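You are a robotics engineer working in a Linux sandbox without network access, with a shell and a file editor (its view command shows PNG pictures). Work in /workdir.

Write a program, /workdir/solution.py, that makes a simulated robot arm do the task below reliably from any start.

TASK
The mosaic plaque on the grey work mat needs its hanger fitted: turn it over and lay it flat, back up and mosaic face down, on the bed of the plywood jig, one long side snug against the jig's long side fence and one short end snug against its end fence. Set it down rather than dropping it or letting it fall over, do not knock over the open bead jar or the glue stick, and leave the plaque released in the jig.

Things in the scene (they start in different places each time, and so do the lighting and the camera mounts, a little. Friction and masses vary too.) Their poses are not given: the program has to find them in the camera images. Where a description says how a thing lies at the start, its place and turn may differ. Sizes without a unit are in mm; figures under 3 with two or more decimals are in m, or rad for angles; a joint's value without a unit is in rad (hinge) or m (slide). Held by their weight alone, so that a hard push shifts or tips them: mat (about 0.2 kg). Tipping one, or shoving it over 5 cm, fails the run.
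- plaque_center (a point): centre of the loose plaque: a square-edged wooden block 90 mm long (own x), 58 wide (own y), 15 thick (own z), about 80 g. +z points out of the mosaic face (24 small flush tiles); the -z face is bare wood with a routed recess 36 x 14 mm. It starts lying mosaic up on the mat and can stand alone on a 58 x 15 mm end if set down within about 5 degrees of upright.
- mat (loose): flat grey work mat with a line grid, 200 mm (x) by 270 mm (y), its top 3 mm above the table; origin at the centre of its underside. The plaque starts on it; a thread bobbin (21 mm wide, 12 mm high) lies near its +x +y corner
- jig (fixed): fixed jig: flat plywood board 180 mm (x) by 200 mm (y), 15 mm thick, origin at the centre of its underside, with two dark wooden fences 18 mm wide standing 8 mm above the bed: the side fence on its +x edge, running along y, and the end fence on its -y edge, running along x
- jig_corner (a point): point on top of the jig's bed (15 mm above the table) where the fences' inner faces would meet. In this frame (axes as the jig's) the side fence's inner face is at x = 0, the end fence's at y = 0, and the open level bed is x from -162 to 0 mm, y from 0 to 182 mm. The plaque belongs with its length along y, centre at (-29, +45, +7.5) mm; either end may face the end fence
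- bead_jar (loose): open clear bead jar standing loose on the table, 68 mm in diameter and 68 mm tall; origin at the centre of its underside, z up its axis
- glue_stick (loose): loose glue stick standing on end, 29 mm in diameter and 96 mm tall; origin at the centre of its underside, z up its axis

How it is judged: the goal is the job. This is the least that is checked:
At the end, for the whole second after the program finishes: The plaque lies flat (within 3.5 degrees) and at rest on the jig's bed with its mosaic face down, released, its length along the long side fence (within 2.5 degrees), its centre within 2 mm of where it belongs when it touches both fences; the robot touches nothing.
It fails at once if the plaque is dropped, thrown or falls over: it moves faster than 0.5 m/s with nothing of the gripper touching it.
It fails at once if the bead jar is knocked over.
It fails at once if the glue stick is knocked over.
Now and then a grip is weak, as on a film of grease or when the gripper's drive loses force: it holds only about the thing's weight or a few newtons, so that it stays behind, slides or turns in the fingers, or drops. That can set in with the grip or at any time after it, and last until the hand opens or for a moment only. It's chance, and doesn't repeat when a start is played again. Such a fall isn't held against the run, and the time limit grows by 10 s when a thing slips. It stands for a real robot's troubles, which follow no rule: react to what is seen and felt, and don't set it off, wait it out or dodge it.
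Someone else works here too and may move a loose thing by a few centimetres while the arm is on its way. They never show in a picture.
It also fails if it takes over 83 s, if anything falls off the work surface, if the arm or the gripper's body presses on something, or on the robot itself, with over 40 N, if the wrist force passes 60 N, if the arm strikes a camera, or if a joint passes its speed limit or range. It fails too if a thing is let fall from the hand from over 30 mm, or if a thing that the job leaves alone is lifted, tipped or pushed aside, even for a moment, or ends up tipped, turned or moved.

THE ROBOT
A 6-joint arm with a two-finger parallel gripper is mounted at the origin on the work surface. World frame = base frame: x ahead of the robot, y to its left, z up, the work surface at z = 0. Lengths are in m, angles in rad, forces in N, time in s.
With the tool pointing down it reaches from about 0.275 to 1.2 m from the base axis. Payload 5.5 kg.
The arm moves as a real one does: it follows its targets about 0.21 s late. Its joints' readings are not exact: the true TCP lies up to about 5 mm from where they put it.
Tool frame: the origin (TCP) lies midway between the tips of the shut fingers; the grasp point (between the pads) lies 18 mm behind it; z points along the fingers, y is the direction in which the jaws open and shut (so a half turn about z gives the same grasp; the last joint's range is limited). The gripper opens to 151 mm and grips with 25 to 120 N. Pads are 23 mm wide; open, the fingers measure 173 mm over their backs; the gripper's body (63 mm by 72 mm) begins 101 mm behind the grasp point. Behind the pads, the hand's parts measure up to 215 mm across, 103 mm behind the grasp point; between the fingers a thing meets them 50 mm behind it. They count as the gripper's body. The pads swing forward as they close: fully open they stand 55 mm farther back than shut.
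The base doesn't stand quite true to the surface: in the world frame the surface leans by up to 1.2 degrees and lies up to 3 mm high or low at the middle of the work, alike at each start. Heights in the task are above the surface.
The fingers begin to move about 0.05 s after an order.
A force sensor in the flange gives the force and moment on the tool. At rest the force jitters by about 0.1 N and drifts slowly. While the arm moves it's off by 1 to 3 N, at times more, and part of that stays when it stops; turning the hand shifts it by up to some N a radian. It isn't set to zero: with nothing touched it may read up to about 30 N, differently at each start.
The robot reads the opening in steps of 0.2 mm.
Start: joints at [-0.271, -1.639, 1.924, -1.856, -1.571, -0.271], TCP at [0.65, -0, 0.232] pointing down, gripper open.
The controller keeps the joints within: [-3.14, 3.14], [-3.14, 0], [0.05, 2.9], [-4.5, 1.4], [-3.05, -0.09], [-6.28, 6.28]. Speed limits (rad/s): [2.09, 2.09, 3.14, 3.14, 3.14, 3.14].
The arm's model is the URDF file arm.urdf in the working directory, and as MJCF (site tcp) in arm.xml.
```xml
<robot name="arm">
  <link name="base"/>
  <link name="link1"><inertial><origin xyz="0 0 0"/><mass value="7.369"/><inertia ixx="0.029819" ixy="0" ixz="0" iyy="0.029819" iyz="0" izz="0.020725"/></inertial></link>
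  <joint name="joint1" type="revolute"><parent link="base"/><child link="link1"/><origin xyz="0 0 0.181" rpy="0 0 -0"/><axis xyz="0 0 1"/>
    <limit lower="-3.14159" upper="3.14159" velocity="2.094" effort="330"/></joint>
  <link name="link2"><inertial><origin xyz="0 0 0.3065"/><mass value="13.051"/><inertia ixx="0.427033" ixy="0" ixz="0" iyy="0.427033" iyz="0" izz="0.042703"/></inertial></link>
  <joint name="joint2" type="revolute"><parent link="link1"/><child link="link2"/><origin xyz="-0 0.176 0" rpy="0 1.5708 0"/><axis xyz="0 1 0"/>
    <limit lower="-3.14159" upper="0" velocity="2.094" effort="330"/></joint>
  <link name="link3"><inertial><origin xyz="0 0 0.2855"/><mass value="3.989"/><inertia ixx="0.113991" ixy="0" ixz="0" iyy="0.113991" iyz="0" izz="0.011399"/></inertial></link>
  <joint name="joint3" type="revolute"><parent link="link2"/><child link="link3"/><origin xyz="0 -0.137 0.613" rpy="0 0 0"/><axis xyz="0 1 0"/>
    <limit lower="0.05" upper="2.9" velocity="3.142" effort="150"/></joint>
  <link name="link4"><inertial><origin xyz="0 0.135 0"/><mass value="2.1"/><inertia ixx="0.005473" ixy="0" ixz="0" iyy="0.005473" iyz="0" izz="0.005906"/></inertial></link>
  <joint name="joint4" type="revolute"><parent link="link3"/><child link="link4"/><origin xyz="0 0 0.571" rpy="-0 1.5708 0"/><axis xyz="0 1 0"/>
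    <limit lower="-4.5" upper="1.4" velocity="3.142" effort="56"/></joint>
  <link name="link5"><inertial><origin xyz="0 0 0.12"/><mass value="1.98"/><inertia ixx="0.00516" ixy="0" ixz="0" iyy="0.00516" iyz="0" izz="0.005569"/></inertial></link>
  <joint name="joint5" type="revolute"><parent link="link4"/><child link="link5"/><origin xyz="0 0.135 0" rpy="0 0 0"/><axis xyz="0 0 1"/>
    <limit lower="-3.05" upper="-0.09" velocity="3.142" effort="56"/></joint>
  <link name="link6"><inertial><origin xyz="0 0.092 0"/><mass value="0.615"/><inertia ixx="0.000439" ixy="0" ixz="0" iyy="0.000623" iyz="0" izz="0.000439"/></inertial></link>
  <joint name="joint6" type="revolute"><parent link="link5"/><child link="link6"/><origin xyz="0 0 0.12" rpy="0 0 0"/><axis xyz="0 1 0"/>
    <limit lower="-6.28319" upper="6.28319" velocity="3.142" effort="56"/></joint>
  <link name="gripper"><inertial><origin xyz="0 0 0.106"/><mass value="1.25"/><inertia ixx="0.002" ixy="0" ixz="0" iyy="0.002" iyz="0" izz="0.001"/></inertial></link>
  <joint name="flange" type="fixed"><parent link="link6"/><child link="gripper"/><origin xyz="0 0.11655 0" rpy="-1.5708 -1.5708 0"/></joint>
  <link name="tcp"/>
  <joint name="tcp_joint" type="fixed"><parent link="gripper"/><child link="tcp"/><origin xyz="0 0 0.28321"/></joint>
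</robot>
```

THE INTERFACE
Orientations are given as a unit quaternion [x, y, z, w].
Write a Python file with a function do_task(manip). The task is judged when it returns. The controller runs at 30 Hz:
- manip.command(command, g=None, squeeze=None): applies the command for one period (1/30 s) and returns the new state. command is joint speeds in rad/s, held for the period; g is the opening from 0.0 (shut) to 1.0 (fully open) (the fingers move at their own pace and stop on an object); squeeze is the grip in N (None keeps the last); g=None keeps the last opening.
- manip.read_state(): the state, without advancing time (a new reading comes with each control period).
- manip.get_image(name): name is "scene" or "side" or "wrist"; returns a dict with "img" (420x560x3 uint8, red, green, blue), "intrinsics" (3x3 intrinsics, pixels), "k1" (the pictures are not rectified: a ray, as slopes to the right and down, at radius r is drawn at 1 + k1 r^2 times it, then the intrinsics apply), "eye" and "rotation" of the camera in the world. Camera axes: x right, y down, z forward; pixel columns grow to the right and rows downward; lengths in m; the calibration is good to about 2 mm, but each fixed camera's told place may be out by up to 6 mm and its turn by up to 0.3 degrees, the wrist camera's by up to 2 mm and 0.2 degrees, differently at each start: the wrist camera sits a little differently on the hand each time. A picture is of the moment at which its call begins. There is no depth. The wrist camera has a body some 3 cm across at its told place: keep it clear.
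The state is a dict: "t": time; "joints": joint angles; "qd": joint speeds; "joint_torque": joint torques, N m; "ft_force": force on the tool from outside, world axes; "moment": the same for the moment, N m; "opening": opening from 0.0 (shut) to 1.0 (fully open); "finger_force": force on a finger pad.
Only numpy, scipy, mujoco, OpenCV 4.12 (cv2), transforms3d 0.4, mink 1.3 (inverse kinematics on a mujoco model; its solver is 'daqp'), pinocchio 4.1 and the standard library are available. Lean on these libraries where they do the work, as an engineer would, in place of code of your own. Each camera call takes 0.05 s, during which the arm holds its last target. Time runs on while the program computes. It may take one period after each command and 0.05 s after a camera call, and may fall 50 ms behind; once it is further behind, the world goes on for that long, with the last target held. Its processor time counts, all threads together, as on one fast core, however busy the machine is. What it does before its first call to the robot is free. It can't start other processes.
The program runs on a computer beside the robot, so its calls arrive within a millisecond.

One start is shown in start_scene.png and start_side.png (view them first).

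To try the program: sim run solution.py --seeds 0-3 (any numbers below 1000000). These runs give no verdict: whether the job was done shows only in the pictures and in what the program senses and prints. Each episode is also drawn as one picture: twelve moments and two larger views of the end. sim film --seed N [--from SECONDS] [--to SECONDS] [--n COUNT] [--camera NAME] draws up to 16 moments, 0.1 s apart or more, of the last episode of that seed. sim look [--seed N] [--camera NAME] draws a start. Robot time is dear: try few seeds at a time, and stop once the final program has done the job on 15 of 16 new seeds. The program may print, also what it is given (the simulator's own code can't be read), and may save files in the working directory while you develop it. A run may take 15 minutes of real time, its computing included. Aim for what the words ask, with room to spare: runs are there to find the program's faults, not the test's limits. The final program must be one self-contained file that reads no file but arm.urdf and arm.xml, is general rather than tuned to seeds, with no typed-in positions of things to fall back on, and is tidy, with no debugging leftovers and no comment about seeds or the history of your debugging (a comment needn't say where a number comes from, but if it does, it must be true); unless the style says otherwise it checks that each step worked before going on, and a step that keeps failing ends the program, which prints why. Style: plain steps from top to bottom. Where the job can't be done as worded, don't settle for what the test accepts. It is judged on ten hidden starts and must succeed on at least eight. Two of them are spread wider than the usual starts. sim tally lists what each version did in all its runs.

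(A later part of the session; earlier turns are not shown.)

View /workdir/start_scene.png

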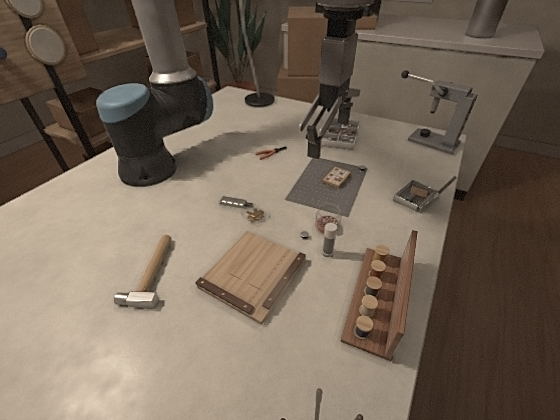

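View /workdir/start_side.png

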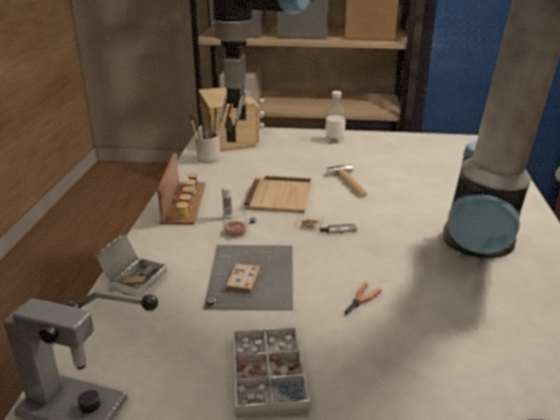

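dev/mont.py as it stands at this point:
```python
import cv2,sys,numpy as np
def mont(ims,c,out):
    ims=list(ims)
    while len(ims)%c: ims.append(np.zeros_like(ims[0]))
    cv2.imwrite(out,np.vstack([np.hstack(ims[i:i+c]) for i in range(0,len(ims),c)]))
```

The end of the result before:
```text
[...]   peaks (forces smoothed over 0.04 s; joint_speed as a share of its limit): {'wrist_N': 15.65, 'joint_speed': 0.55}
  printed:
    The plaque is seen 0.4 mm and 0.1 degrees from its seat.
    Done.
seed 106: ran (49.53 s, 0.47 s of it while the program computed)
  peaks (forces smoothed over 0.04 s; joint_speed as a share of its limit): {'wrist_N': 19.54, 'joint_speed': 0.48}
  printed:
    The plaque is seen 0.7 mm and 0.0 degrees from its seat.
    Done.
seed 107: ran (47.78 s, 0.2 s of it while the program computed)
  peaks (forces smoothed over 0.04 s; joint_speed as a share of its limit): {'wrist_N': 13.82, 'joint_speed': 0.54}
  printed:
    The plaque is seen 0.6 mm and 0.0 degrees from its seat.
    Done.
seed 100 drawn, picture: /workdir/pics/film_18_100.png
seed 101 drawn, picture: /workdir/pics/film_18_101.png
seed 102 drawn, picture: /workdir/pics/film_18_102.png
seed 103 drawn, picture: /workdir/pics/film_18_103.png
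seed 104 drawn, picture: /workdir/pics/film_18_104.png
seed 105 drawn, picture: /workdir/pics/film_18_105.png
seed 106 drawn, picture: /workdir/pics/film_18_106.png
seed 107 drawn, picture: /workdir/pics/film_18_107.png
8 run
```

```bash
cd /workdir; python3 - <<'E'
import sys; sys.path[:0]=['dev']
from mont import *
mont([cv2.imread(f'pics/film_18_{s}.png')[675:] for s in range(100,108)],2,'data/m.png')
E
sim film --seed 104 --from 8.9 --to 11.4 --n 12 --camera wrist
```

View /workdir/data/m.png

```text
picture: /workdir/pics/part_1_104.png
```

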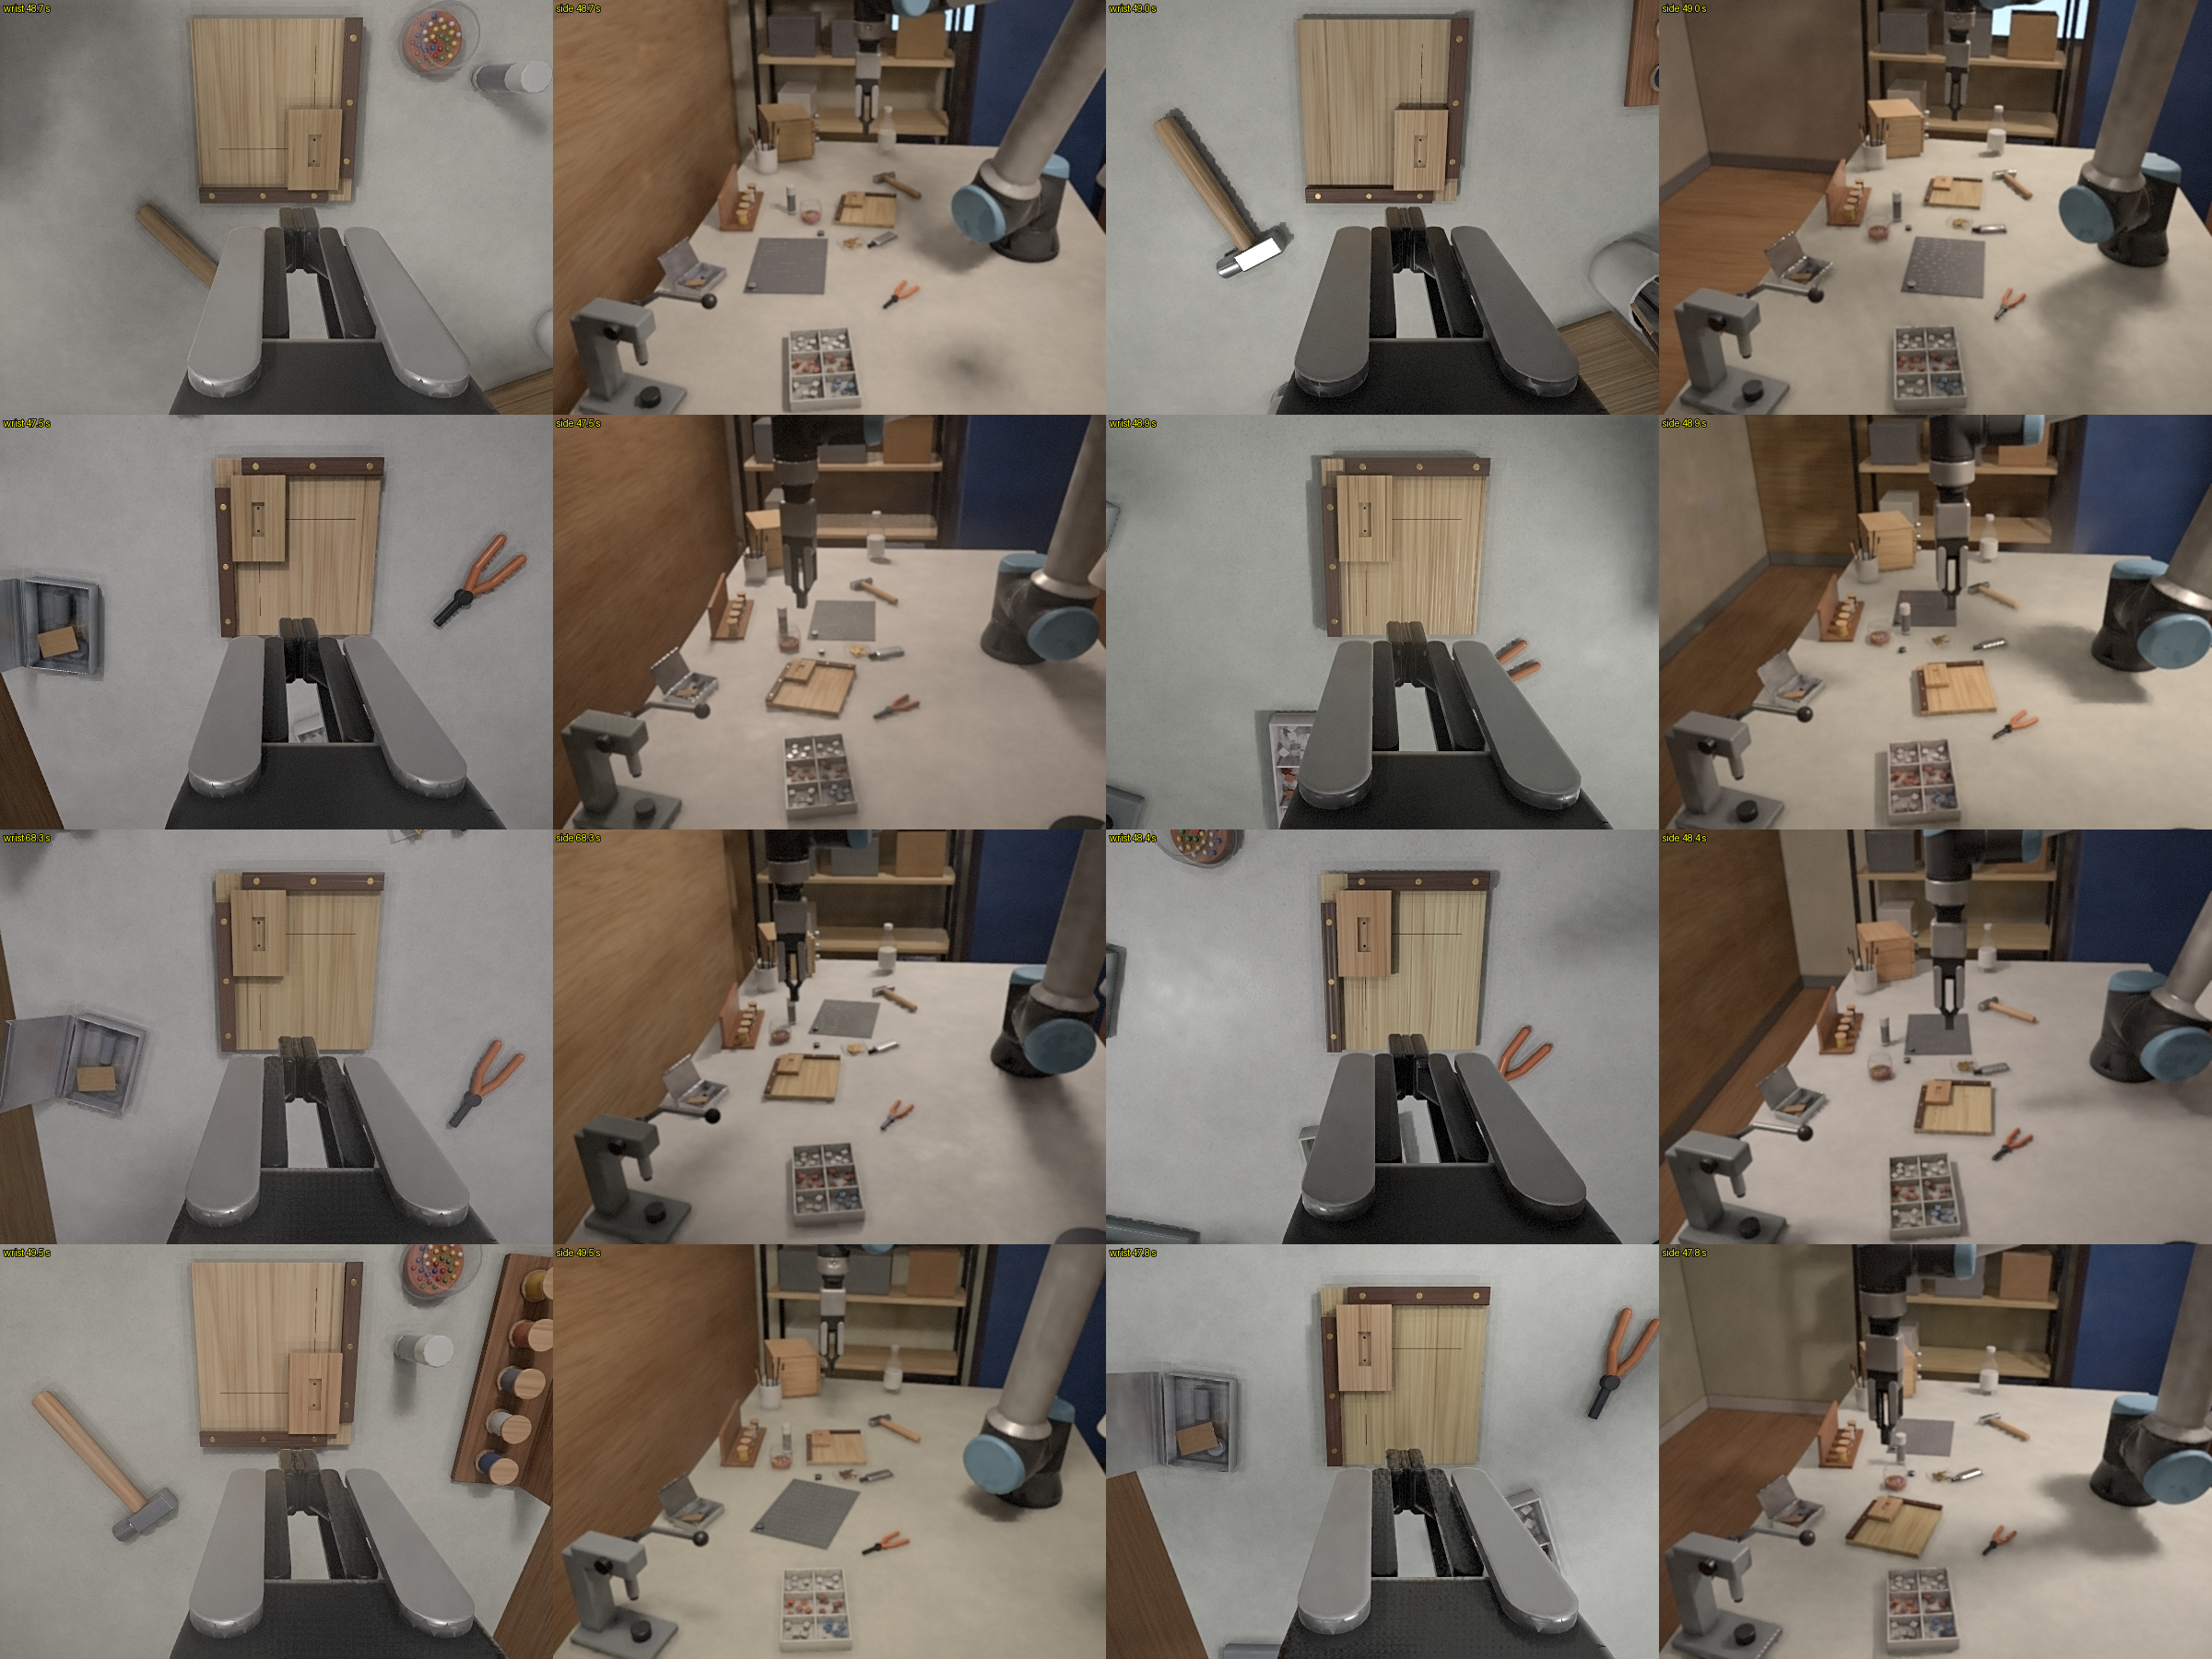

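View /workdir/pics/part_1_104.png

```bash
cd /workdir; sim run dev/rec.py --seeds 104
```

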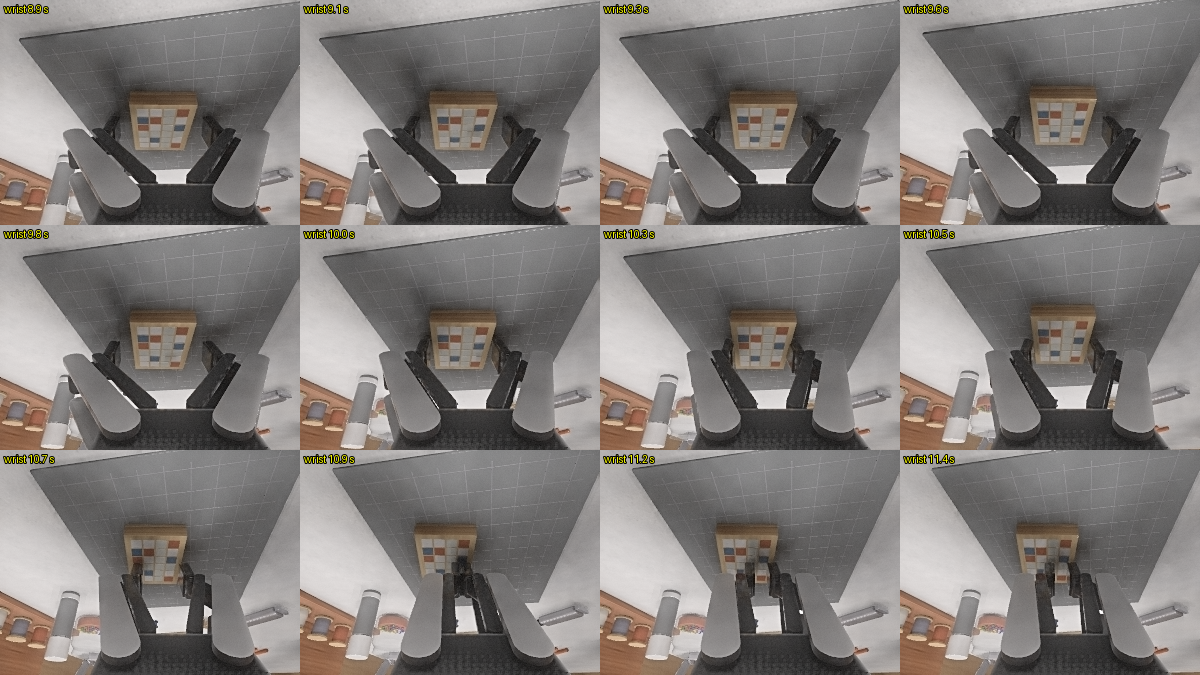

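```text
seed 104: ran (48.67 s, 0.25 s of it while the program computed)
  peaks (forces smoothed over 0.04 s; joint_speed as a share of its limit): {'wrist_N': 17.05, 'joint_speed': 0.5}
  printed:
    1.3 #0 find_jig [682.   71.5  15.7] [-0.1  0.   0.7] q=0.74
    1.3 #0 find_lying_plaque [ 539.  -263.8   11.9] [ 0.  -0.1 75.9] q=0.90
    1.3 #0 find_mat [ 528.3 -237.9    5. ] [-1.000e-01 -2.000e-01  1.755e+02] q=1.00
    3.5 #1 survey [680.9  74.2  17.6] [-0.   0.1  0.9] q=1.00
    5.0 #2 plaq [ 1.7 -0.2  2.5] [0.  0.1 1.1] q=1.00
    6.3 #3 plaq [-0.9  0.8 -4.3] [0.1 0.2 0.1] q=1.00
    9.2 feel 2.0
    10.9 #4 held [ 0.5 -0.1 -0.6] [ 0.1 -0.  -0. ] q=1.00
    12.9 #5 held [ 1.2 -0.1 -1.1] [ 0.1 -0.  -0. ] q=0.98
    14.6 feel -0.4
    14.6 #6 held [ 1.  0. -1.] [ 0.  -0.1 -0. ] q=0.92
    14.9 #7 plaq [ 0.9  0.4 -0.4] [ 0.9 -0.1  0.1] q=0.97
    17.3 #8 plaq [ 0.8  1.6 -3. ] [-0.9  0.3  0.6] q=0.98
    18.5 #9 held [ 0.9  0.1 -2.6] [-0.   1.5  0.3] q=0.94
    20.4 #10 held [ 1.5  0.3 -1.5] [0.  1.7 0.1] q=0.90
    22.8 #11 held [ 0.7  0.1 -3.6] [ 0.  -0.1  0.4] q=0.91
    25.0 feel 3.6
    25.0 #12 held [2.2 0.4 0.6] [0.1 2.6 0.2] q=0.90
    27.3 #13 plaq [ 2.6  0.6 -3.2] [-0. -0.  1.] q=1.00
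    32.2 feel 0.7
    35.5 feel 1.5
    39.0 feel None
    40.4 feel -1.3
    43.9 feel None
    45.3 feel 1.5
    47.3 #14 plaq [-0.1 -0.3 -0.4] [ 0.  -0.   0.2] q=1.00
    The plaque is seen 0.4 mm and 0.2 degrees from its seat.
    Done.
    data/run_22243631.pkl
seed 104 drawn, picture: /workdir/pics/film_19_104.png
1 run
```

```bash
cd /workdir; sim run solution.py --seeds 108-115 | grep -v drawn; python3 - <<'E'
import sys,glob; sys.path[:0]=['dev']
from mont import *
mont([cv2.imread(glob.glob(f'pics/film_*_{s}.png')[0])[675:] for s in range(108,116)],2,'data/m.png')
E
```

View /workdir/data/m.png

```text
seed 108: ran (48.78 s, 0.33 s of it while the program computed)
  peaks (forces smoothed over 0.04 s; joint_speed as a share of its limit): {'wrist_N': 19.05, 'joint_speed': 0.55}
  printed:
    The plaque is seen 0.2 mm and 0.0 degrees from its seat.
    Done.
seed 109: ran (47.88 s, 0.5 s of it while the program computed)
  peaks (forces smoothed over 0.04 s; joint_speed as a share of its limit): {'wrist_N': 16.34, 'joint_speed': 0.51}
  printed:
    The plaque is seen 0.6 mm and 0.1 degrees from its seat.
    Done.
seed 110: ran (48.79 s, 0.11 s of it while the program computed)
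  peaks (forces smoothed over 0.04 s; joint_speed as a share of its limit): {'wrist_N': 17.87, 'joint_speed': 0.5}
  printed:
    The plaque is seen 1.3 mm and 0.0 degrees from its seat.
    Done.
seed 111: ran (49.55 s, 0.43 s of it while the program computed)
  peaks (forces smoothed over 0.04 s; joint_speed as a share of its limit): {'wrist_N': 13.3, 'joint_speed': 0.54}
  printed:
    The plaque is seen 1.2 mm and 0.0 degrees from its seat.
    Done.
seed 112: ran (48.93 s, 0.24 s of it while the program computed)
  peaks (forces smoothed over 0.04 s; joint_speed as a share of its limit): {'wrist_N': 16.82, 'joint_speed': 0.52}
  printed:
    The plaque is seen 0.5 mm and 0.1 degrees from its seat.
    Done.
seed 113: ran (53.18 s, 1.97 s of it while the program computed)
  peaks (forces smoothed over 0.04 s; joint_speed as a share of its limit): {'wrist_N': 14.51, 'joint_speed': 0.51}
  printed:
    Attempt 1, at 23 s: the plaque shifted in the fingers by 15 mm and 7 degrees.
    The plaque is seen 0.9 mm and 0.1 degrees from its seat.
    Done.
seed 114: ran (47.46 s, 0.24 s of it while the program computed)
  peaks (forces smoothed over 0.04 s; joint_speed as a share of its limit): {'wrist_N': 18.81, 'joint_speed': 0.54}
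  printed:
    The plaque is seen 0.5 mm and 0.1 degrees from its seat.
    Done.
seed 115: ran (50.89 s, 0.26 s of it while the program computed)
  peaks (forces smoothed over 0.04 s; joint_speed as a share of its limit): {'wrist_N': 25.18, 'joint_speed': 0.55}
  printed:
    Attempt 1, at 15 s: the plaque shifted in the fingers by 7 mm and 1 degrees.
    The plaque is seen 0.8 mm and 0.1 degrees from its seat.
    Done.
8 run
```

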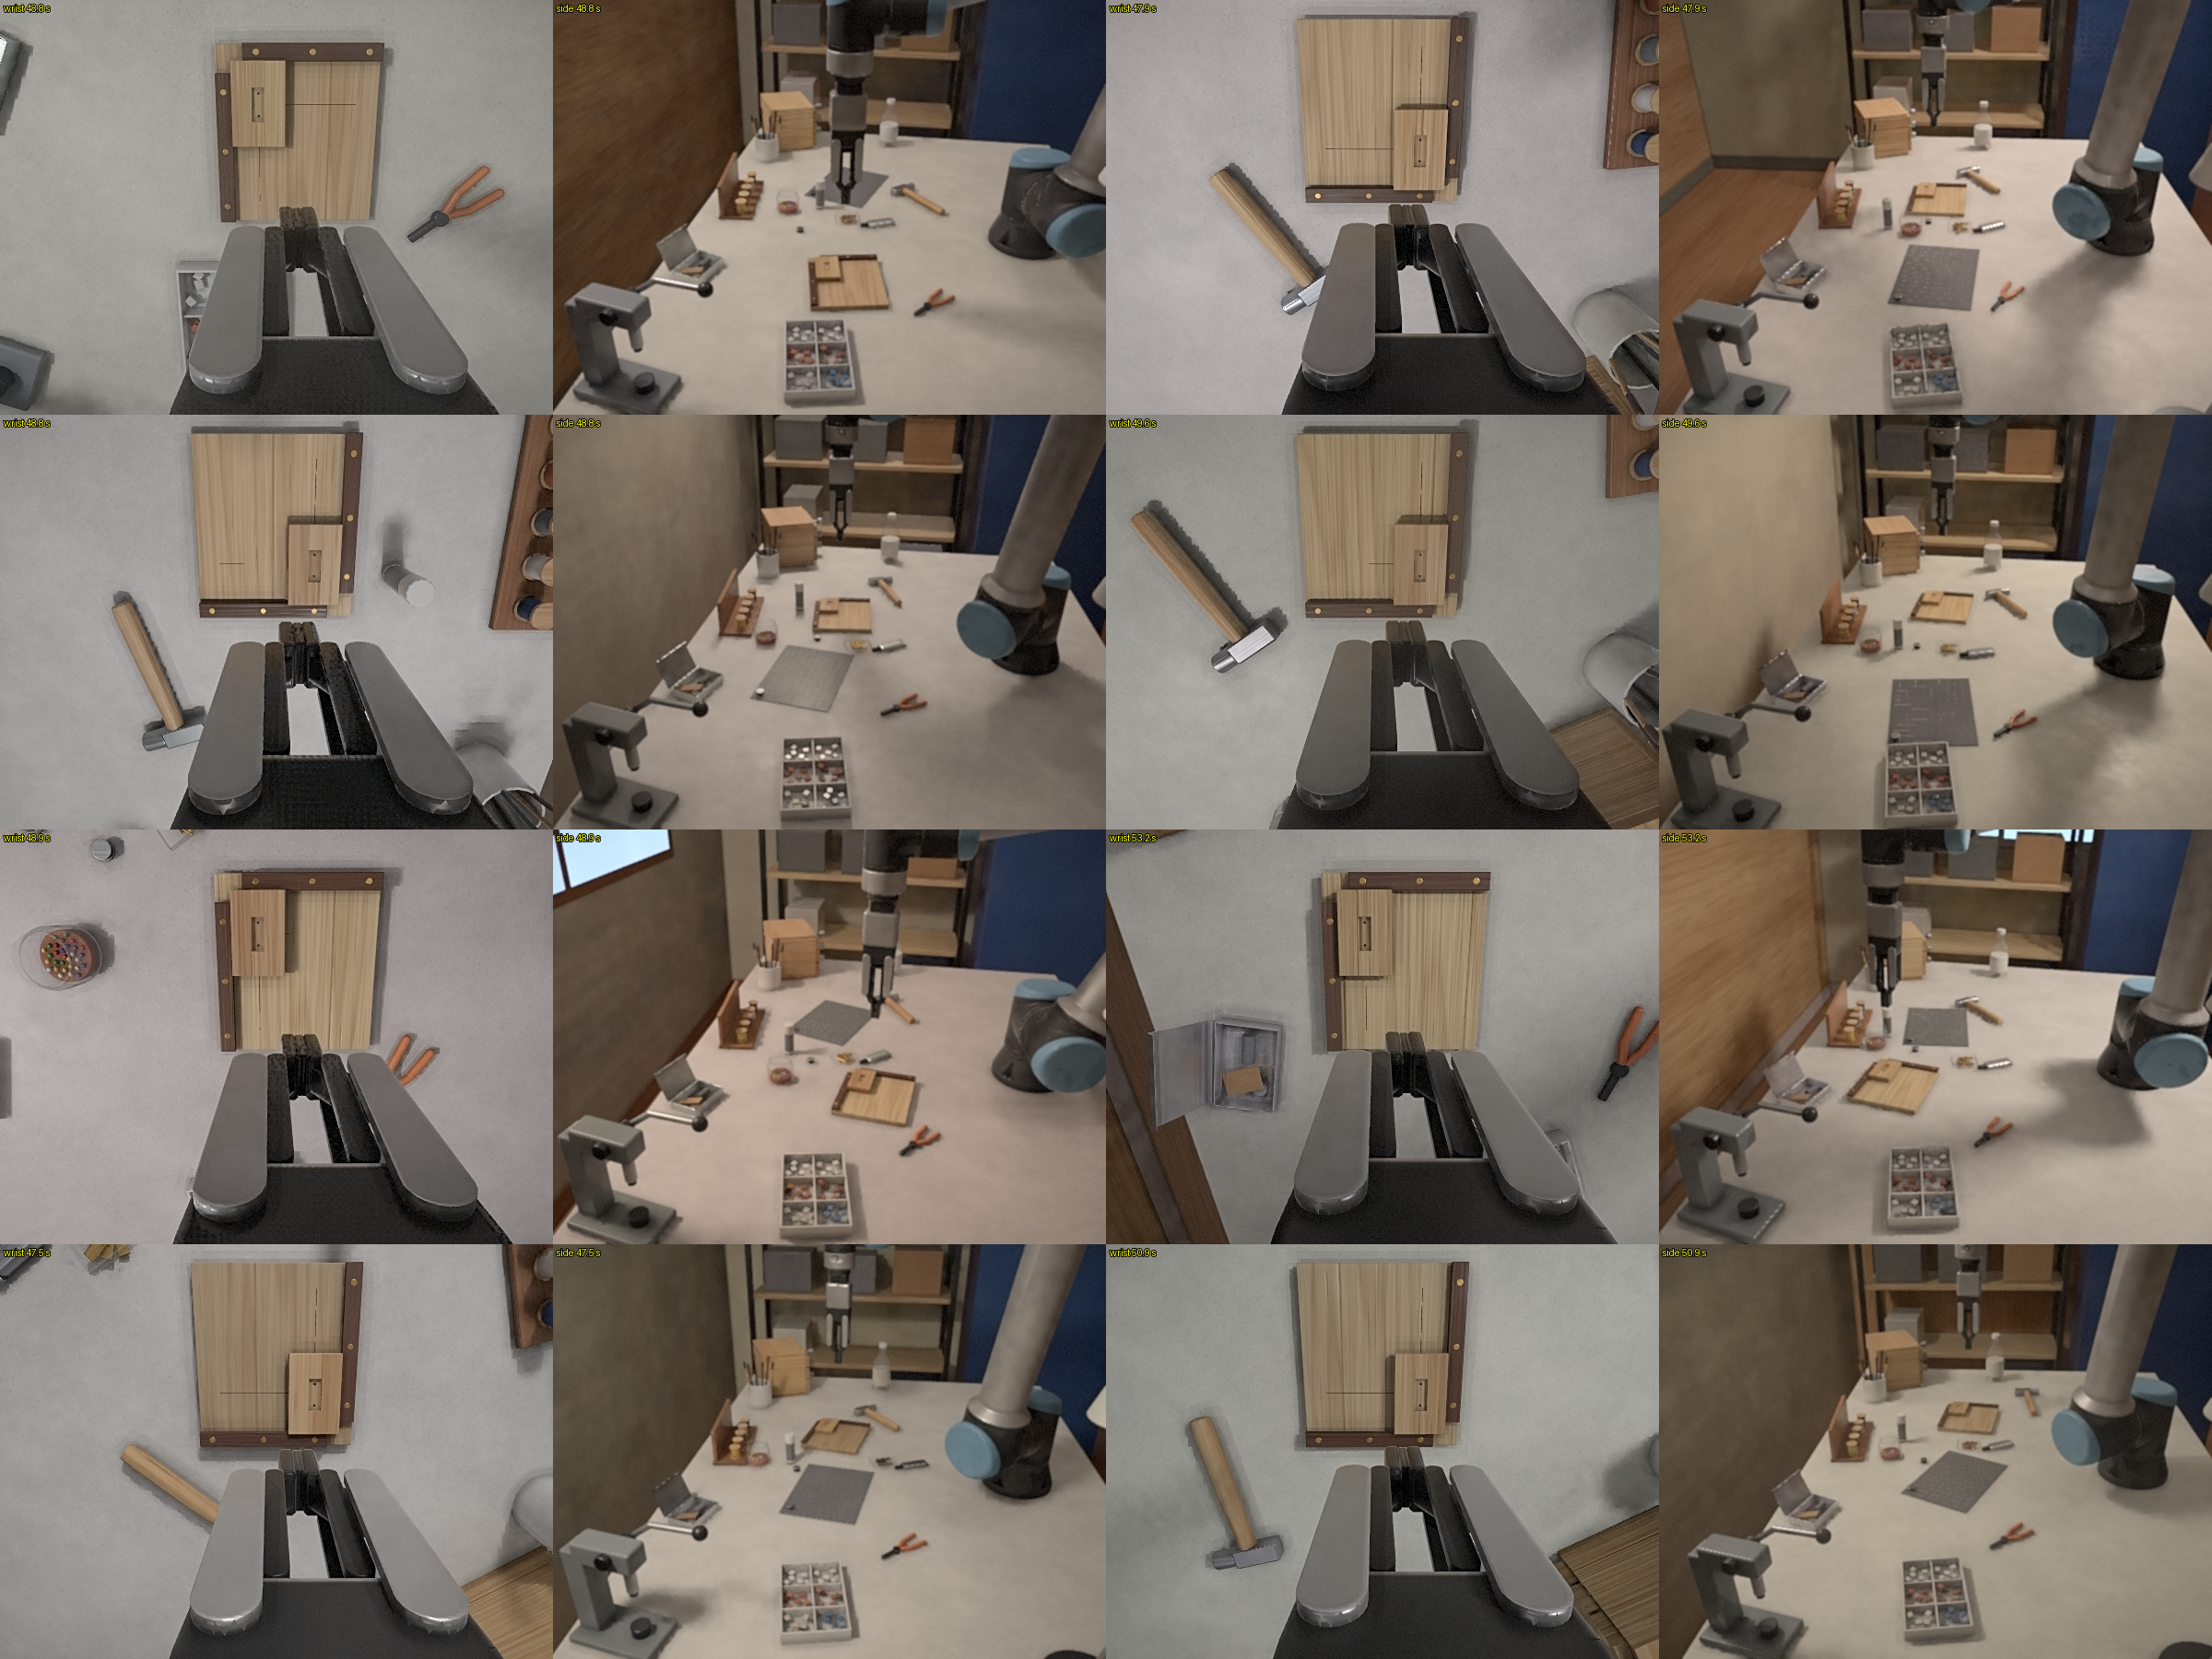

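```bash
cd /workdir; python3 - <<'E'
import sys,glob; sys.path[:0]=['dev']
from mont import *
ims=[]
for s in (101,110,111,114,100,106):
    im=cv2.imread(sorted(glob.glob(f'pics/film_*_{s}.png'))[0])[675:][150:235,290:400]
    im=cv2.resize(im,None,fx=6,fy=6,interpolation=cv2.INTER_CUBIC); im=np.uint8(255*(im/255.)**0.7); cv2.putText(im,str(s),(10,30),0,1,(0,0,255),2); ims.append(im)
mont(ims,3,'data/m.png')
E
sim film --seed 113 --from 21.5 --to 28 --n 8 --camera wrist; sim film --seed 115 --from 12.5 --to 18 --n 8 --camera wrist; sim tally solution.py | tail -25; python3 -m pyflakes solution.py 2>&1 | head; grep -n -i "seed\|debug" solution.py; for n in $(grep -oP '^(def |class )?\K[A-Za-z_]+(?=( =|\())' solution.py | sort -u); do [ $(grep -cw $n solution.py) -lt 2 ] && echo unused $n; done
```

View /workdir/data/m.png

```text
picture: /workdir/pics/part_2_113.png
picture: /workdir/pics/part_3_115.png
version 1, dev/probe0.py: 2 runs, on seeds 0-1; peak wrist force 0 N, highest fall 0 mm, largest shift of a thing to be left alone 0 mm
version 2, dev/probe1.py: 1 runs, on seeds 1; peak wrist force 27 N, highest fall 0 mm, largest shift of a thing to be left alone 1 mm
version 3, dev/rec.py: 1 runs, on seeds 1; peak wrist force 16 N, highest fall 0 mm, largest shift of a thing to be left alone 0 mm
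version 4, dev/rec.py: 4 runs, on seeds 5,10-11,104; peak wrist force 31 N, highest fall 0 mm, largest shift of a thing to be left alone 0 mm
version 5, dev/inject.py: 3 runs, on seeds 3,7-8; peak wrist force 22 N, highest fall 97 mm, largest shift of a thing to be left alone 0 mm
version 6, solution.py as it stands: 16 runs, on seeds 100-115; peak wrist force 27 N, highest fall 4 mm, largest shift of a thing to be left alone 0 mm
unused do_task
```

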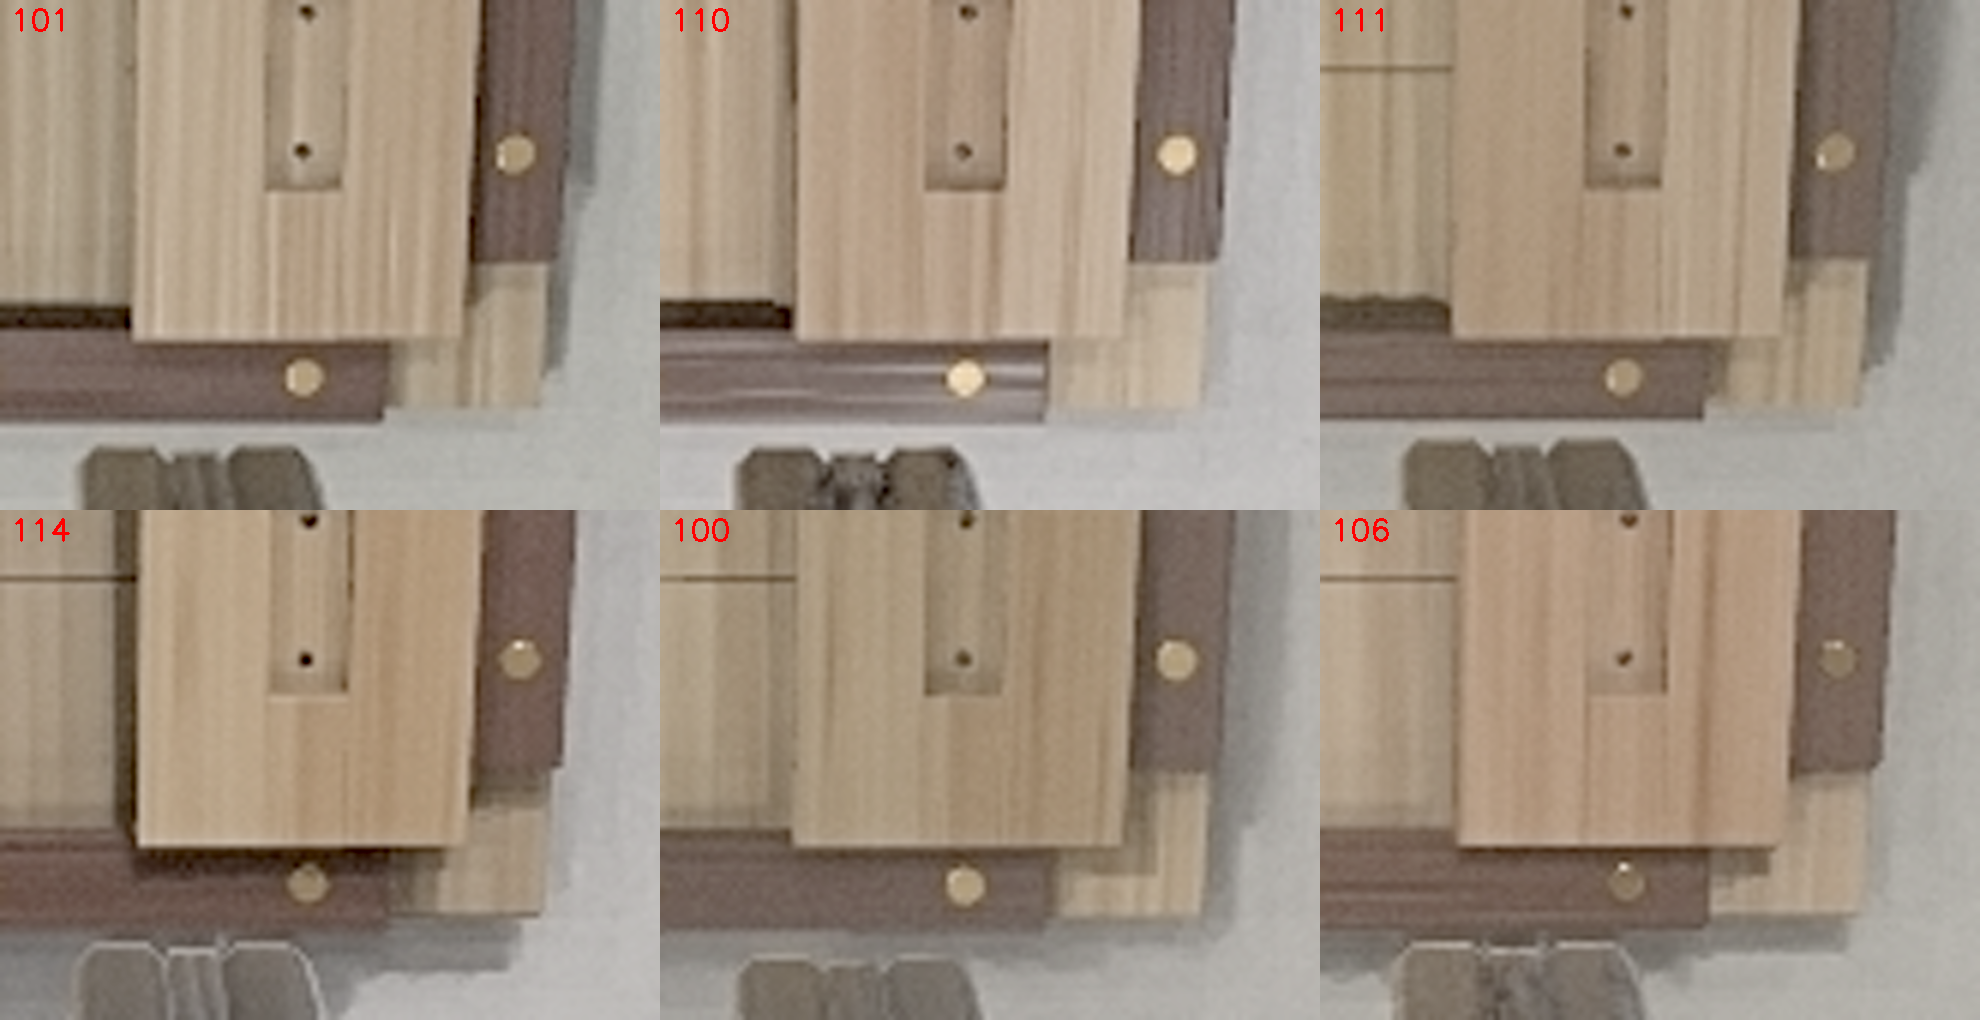

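View /workdir/pics/part_2_113.png

View /workdir/pics/part_3_115.png

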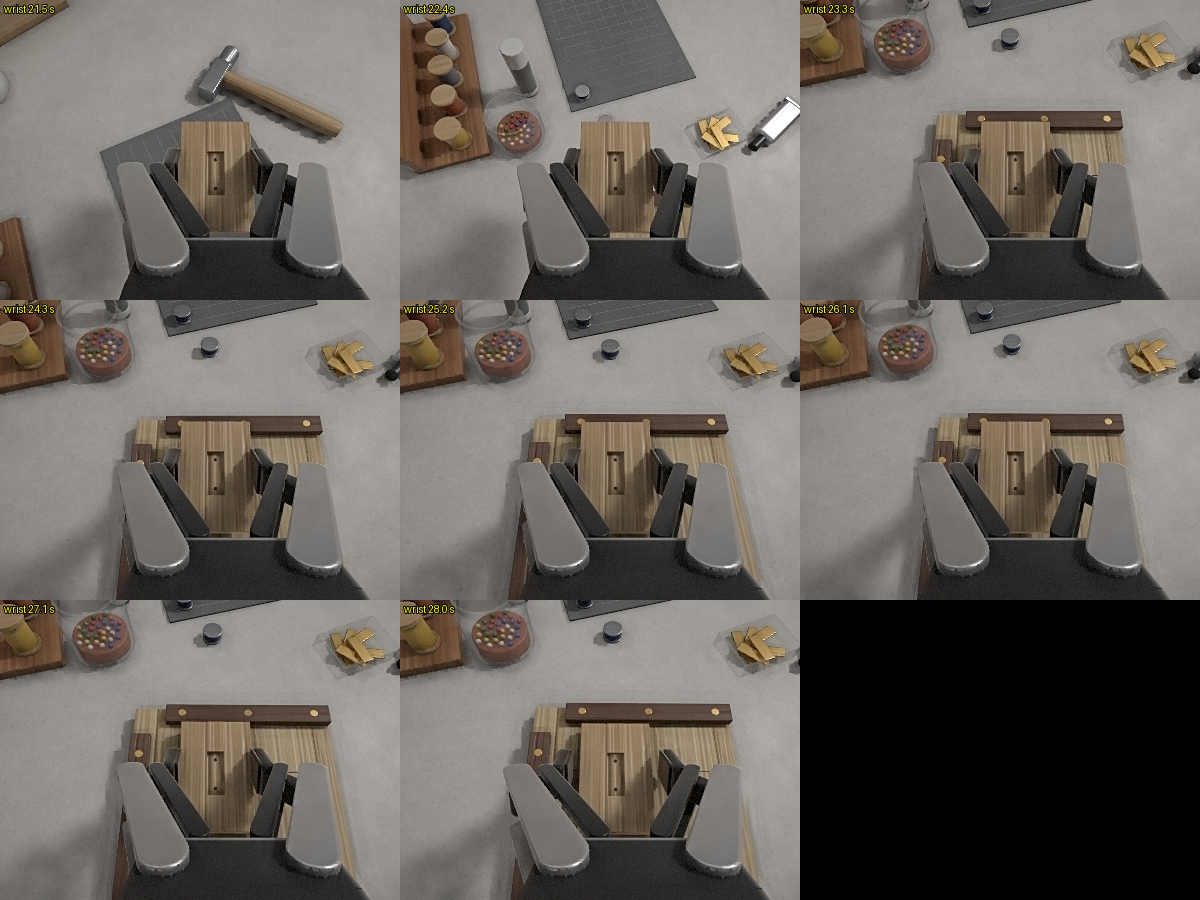

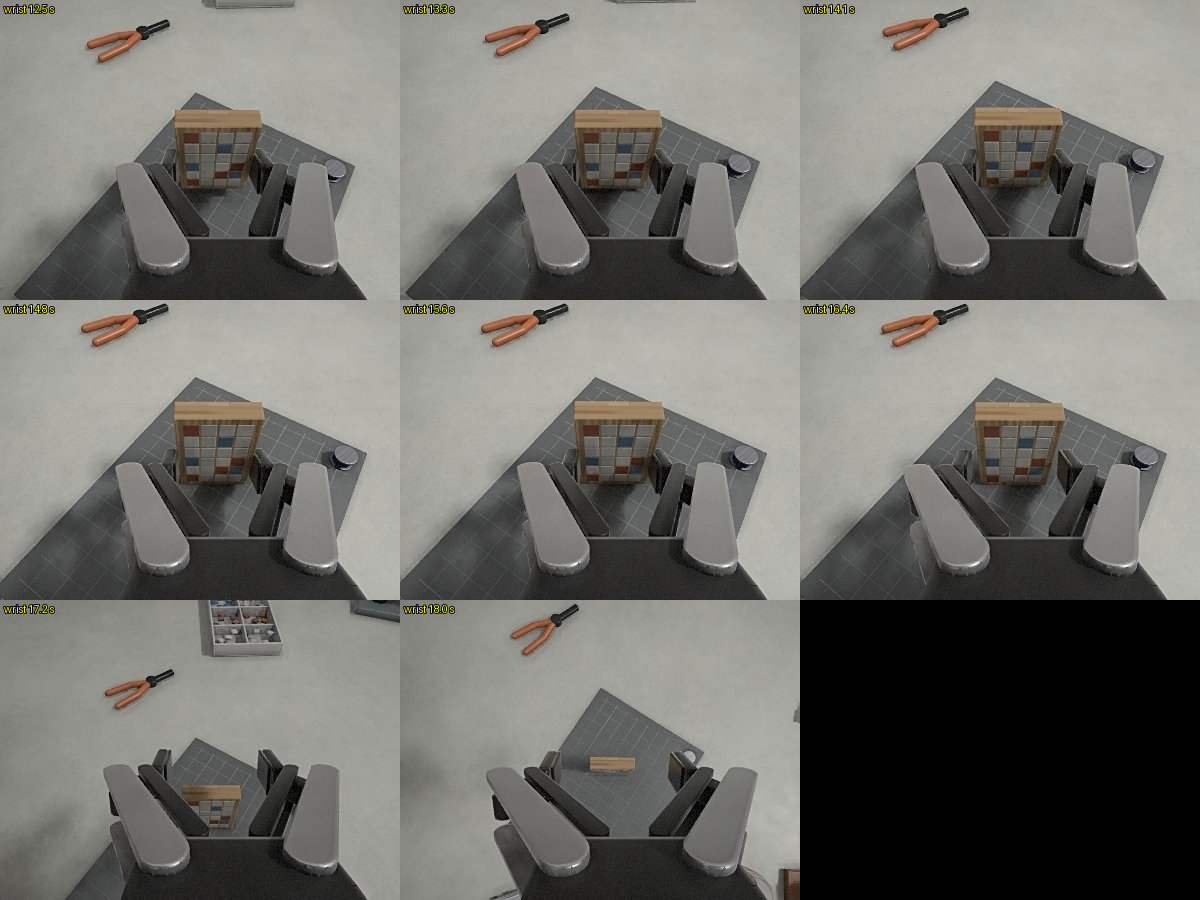

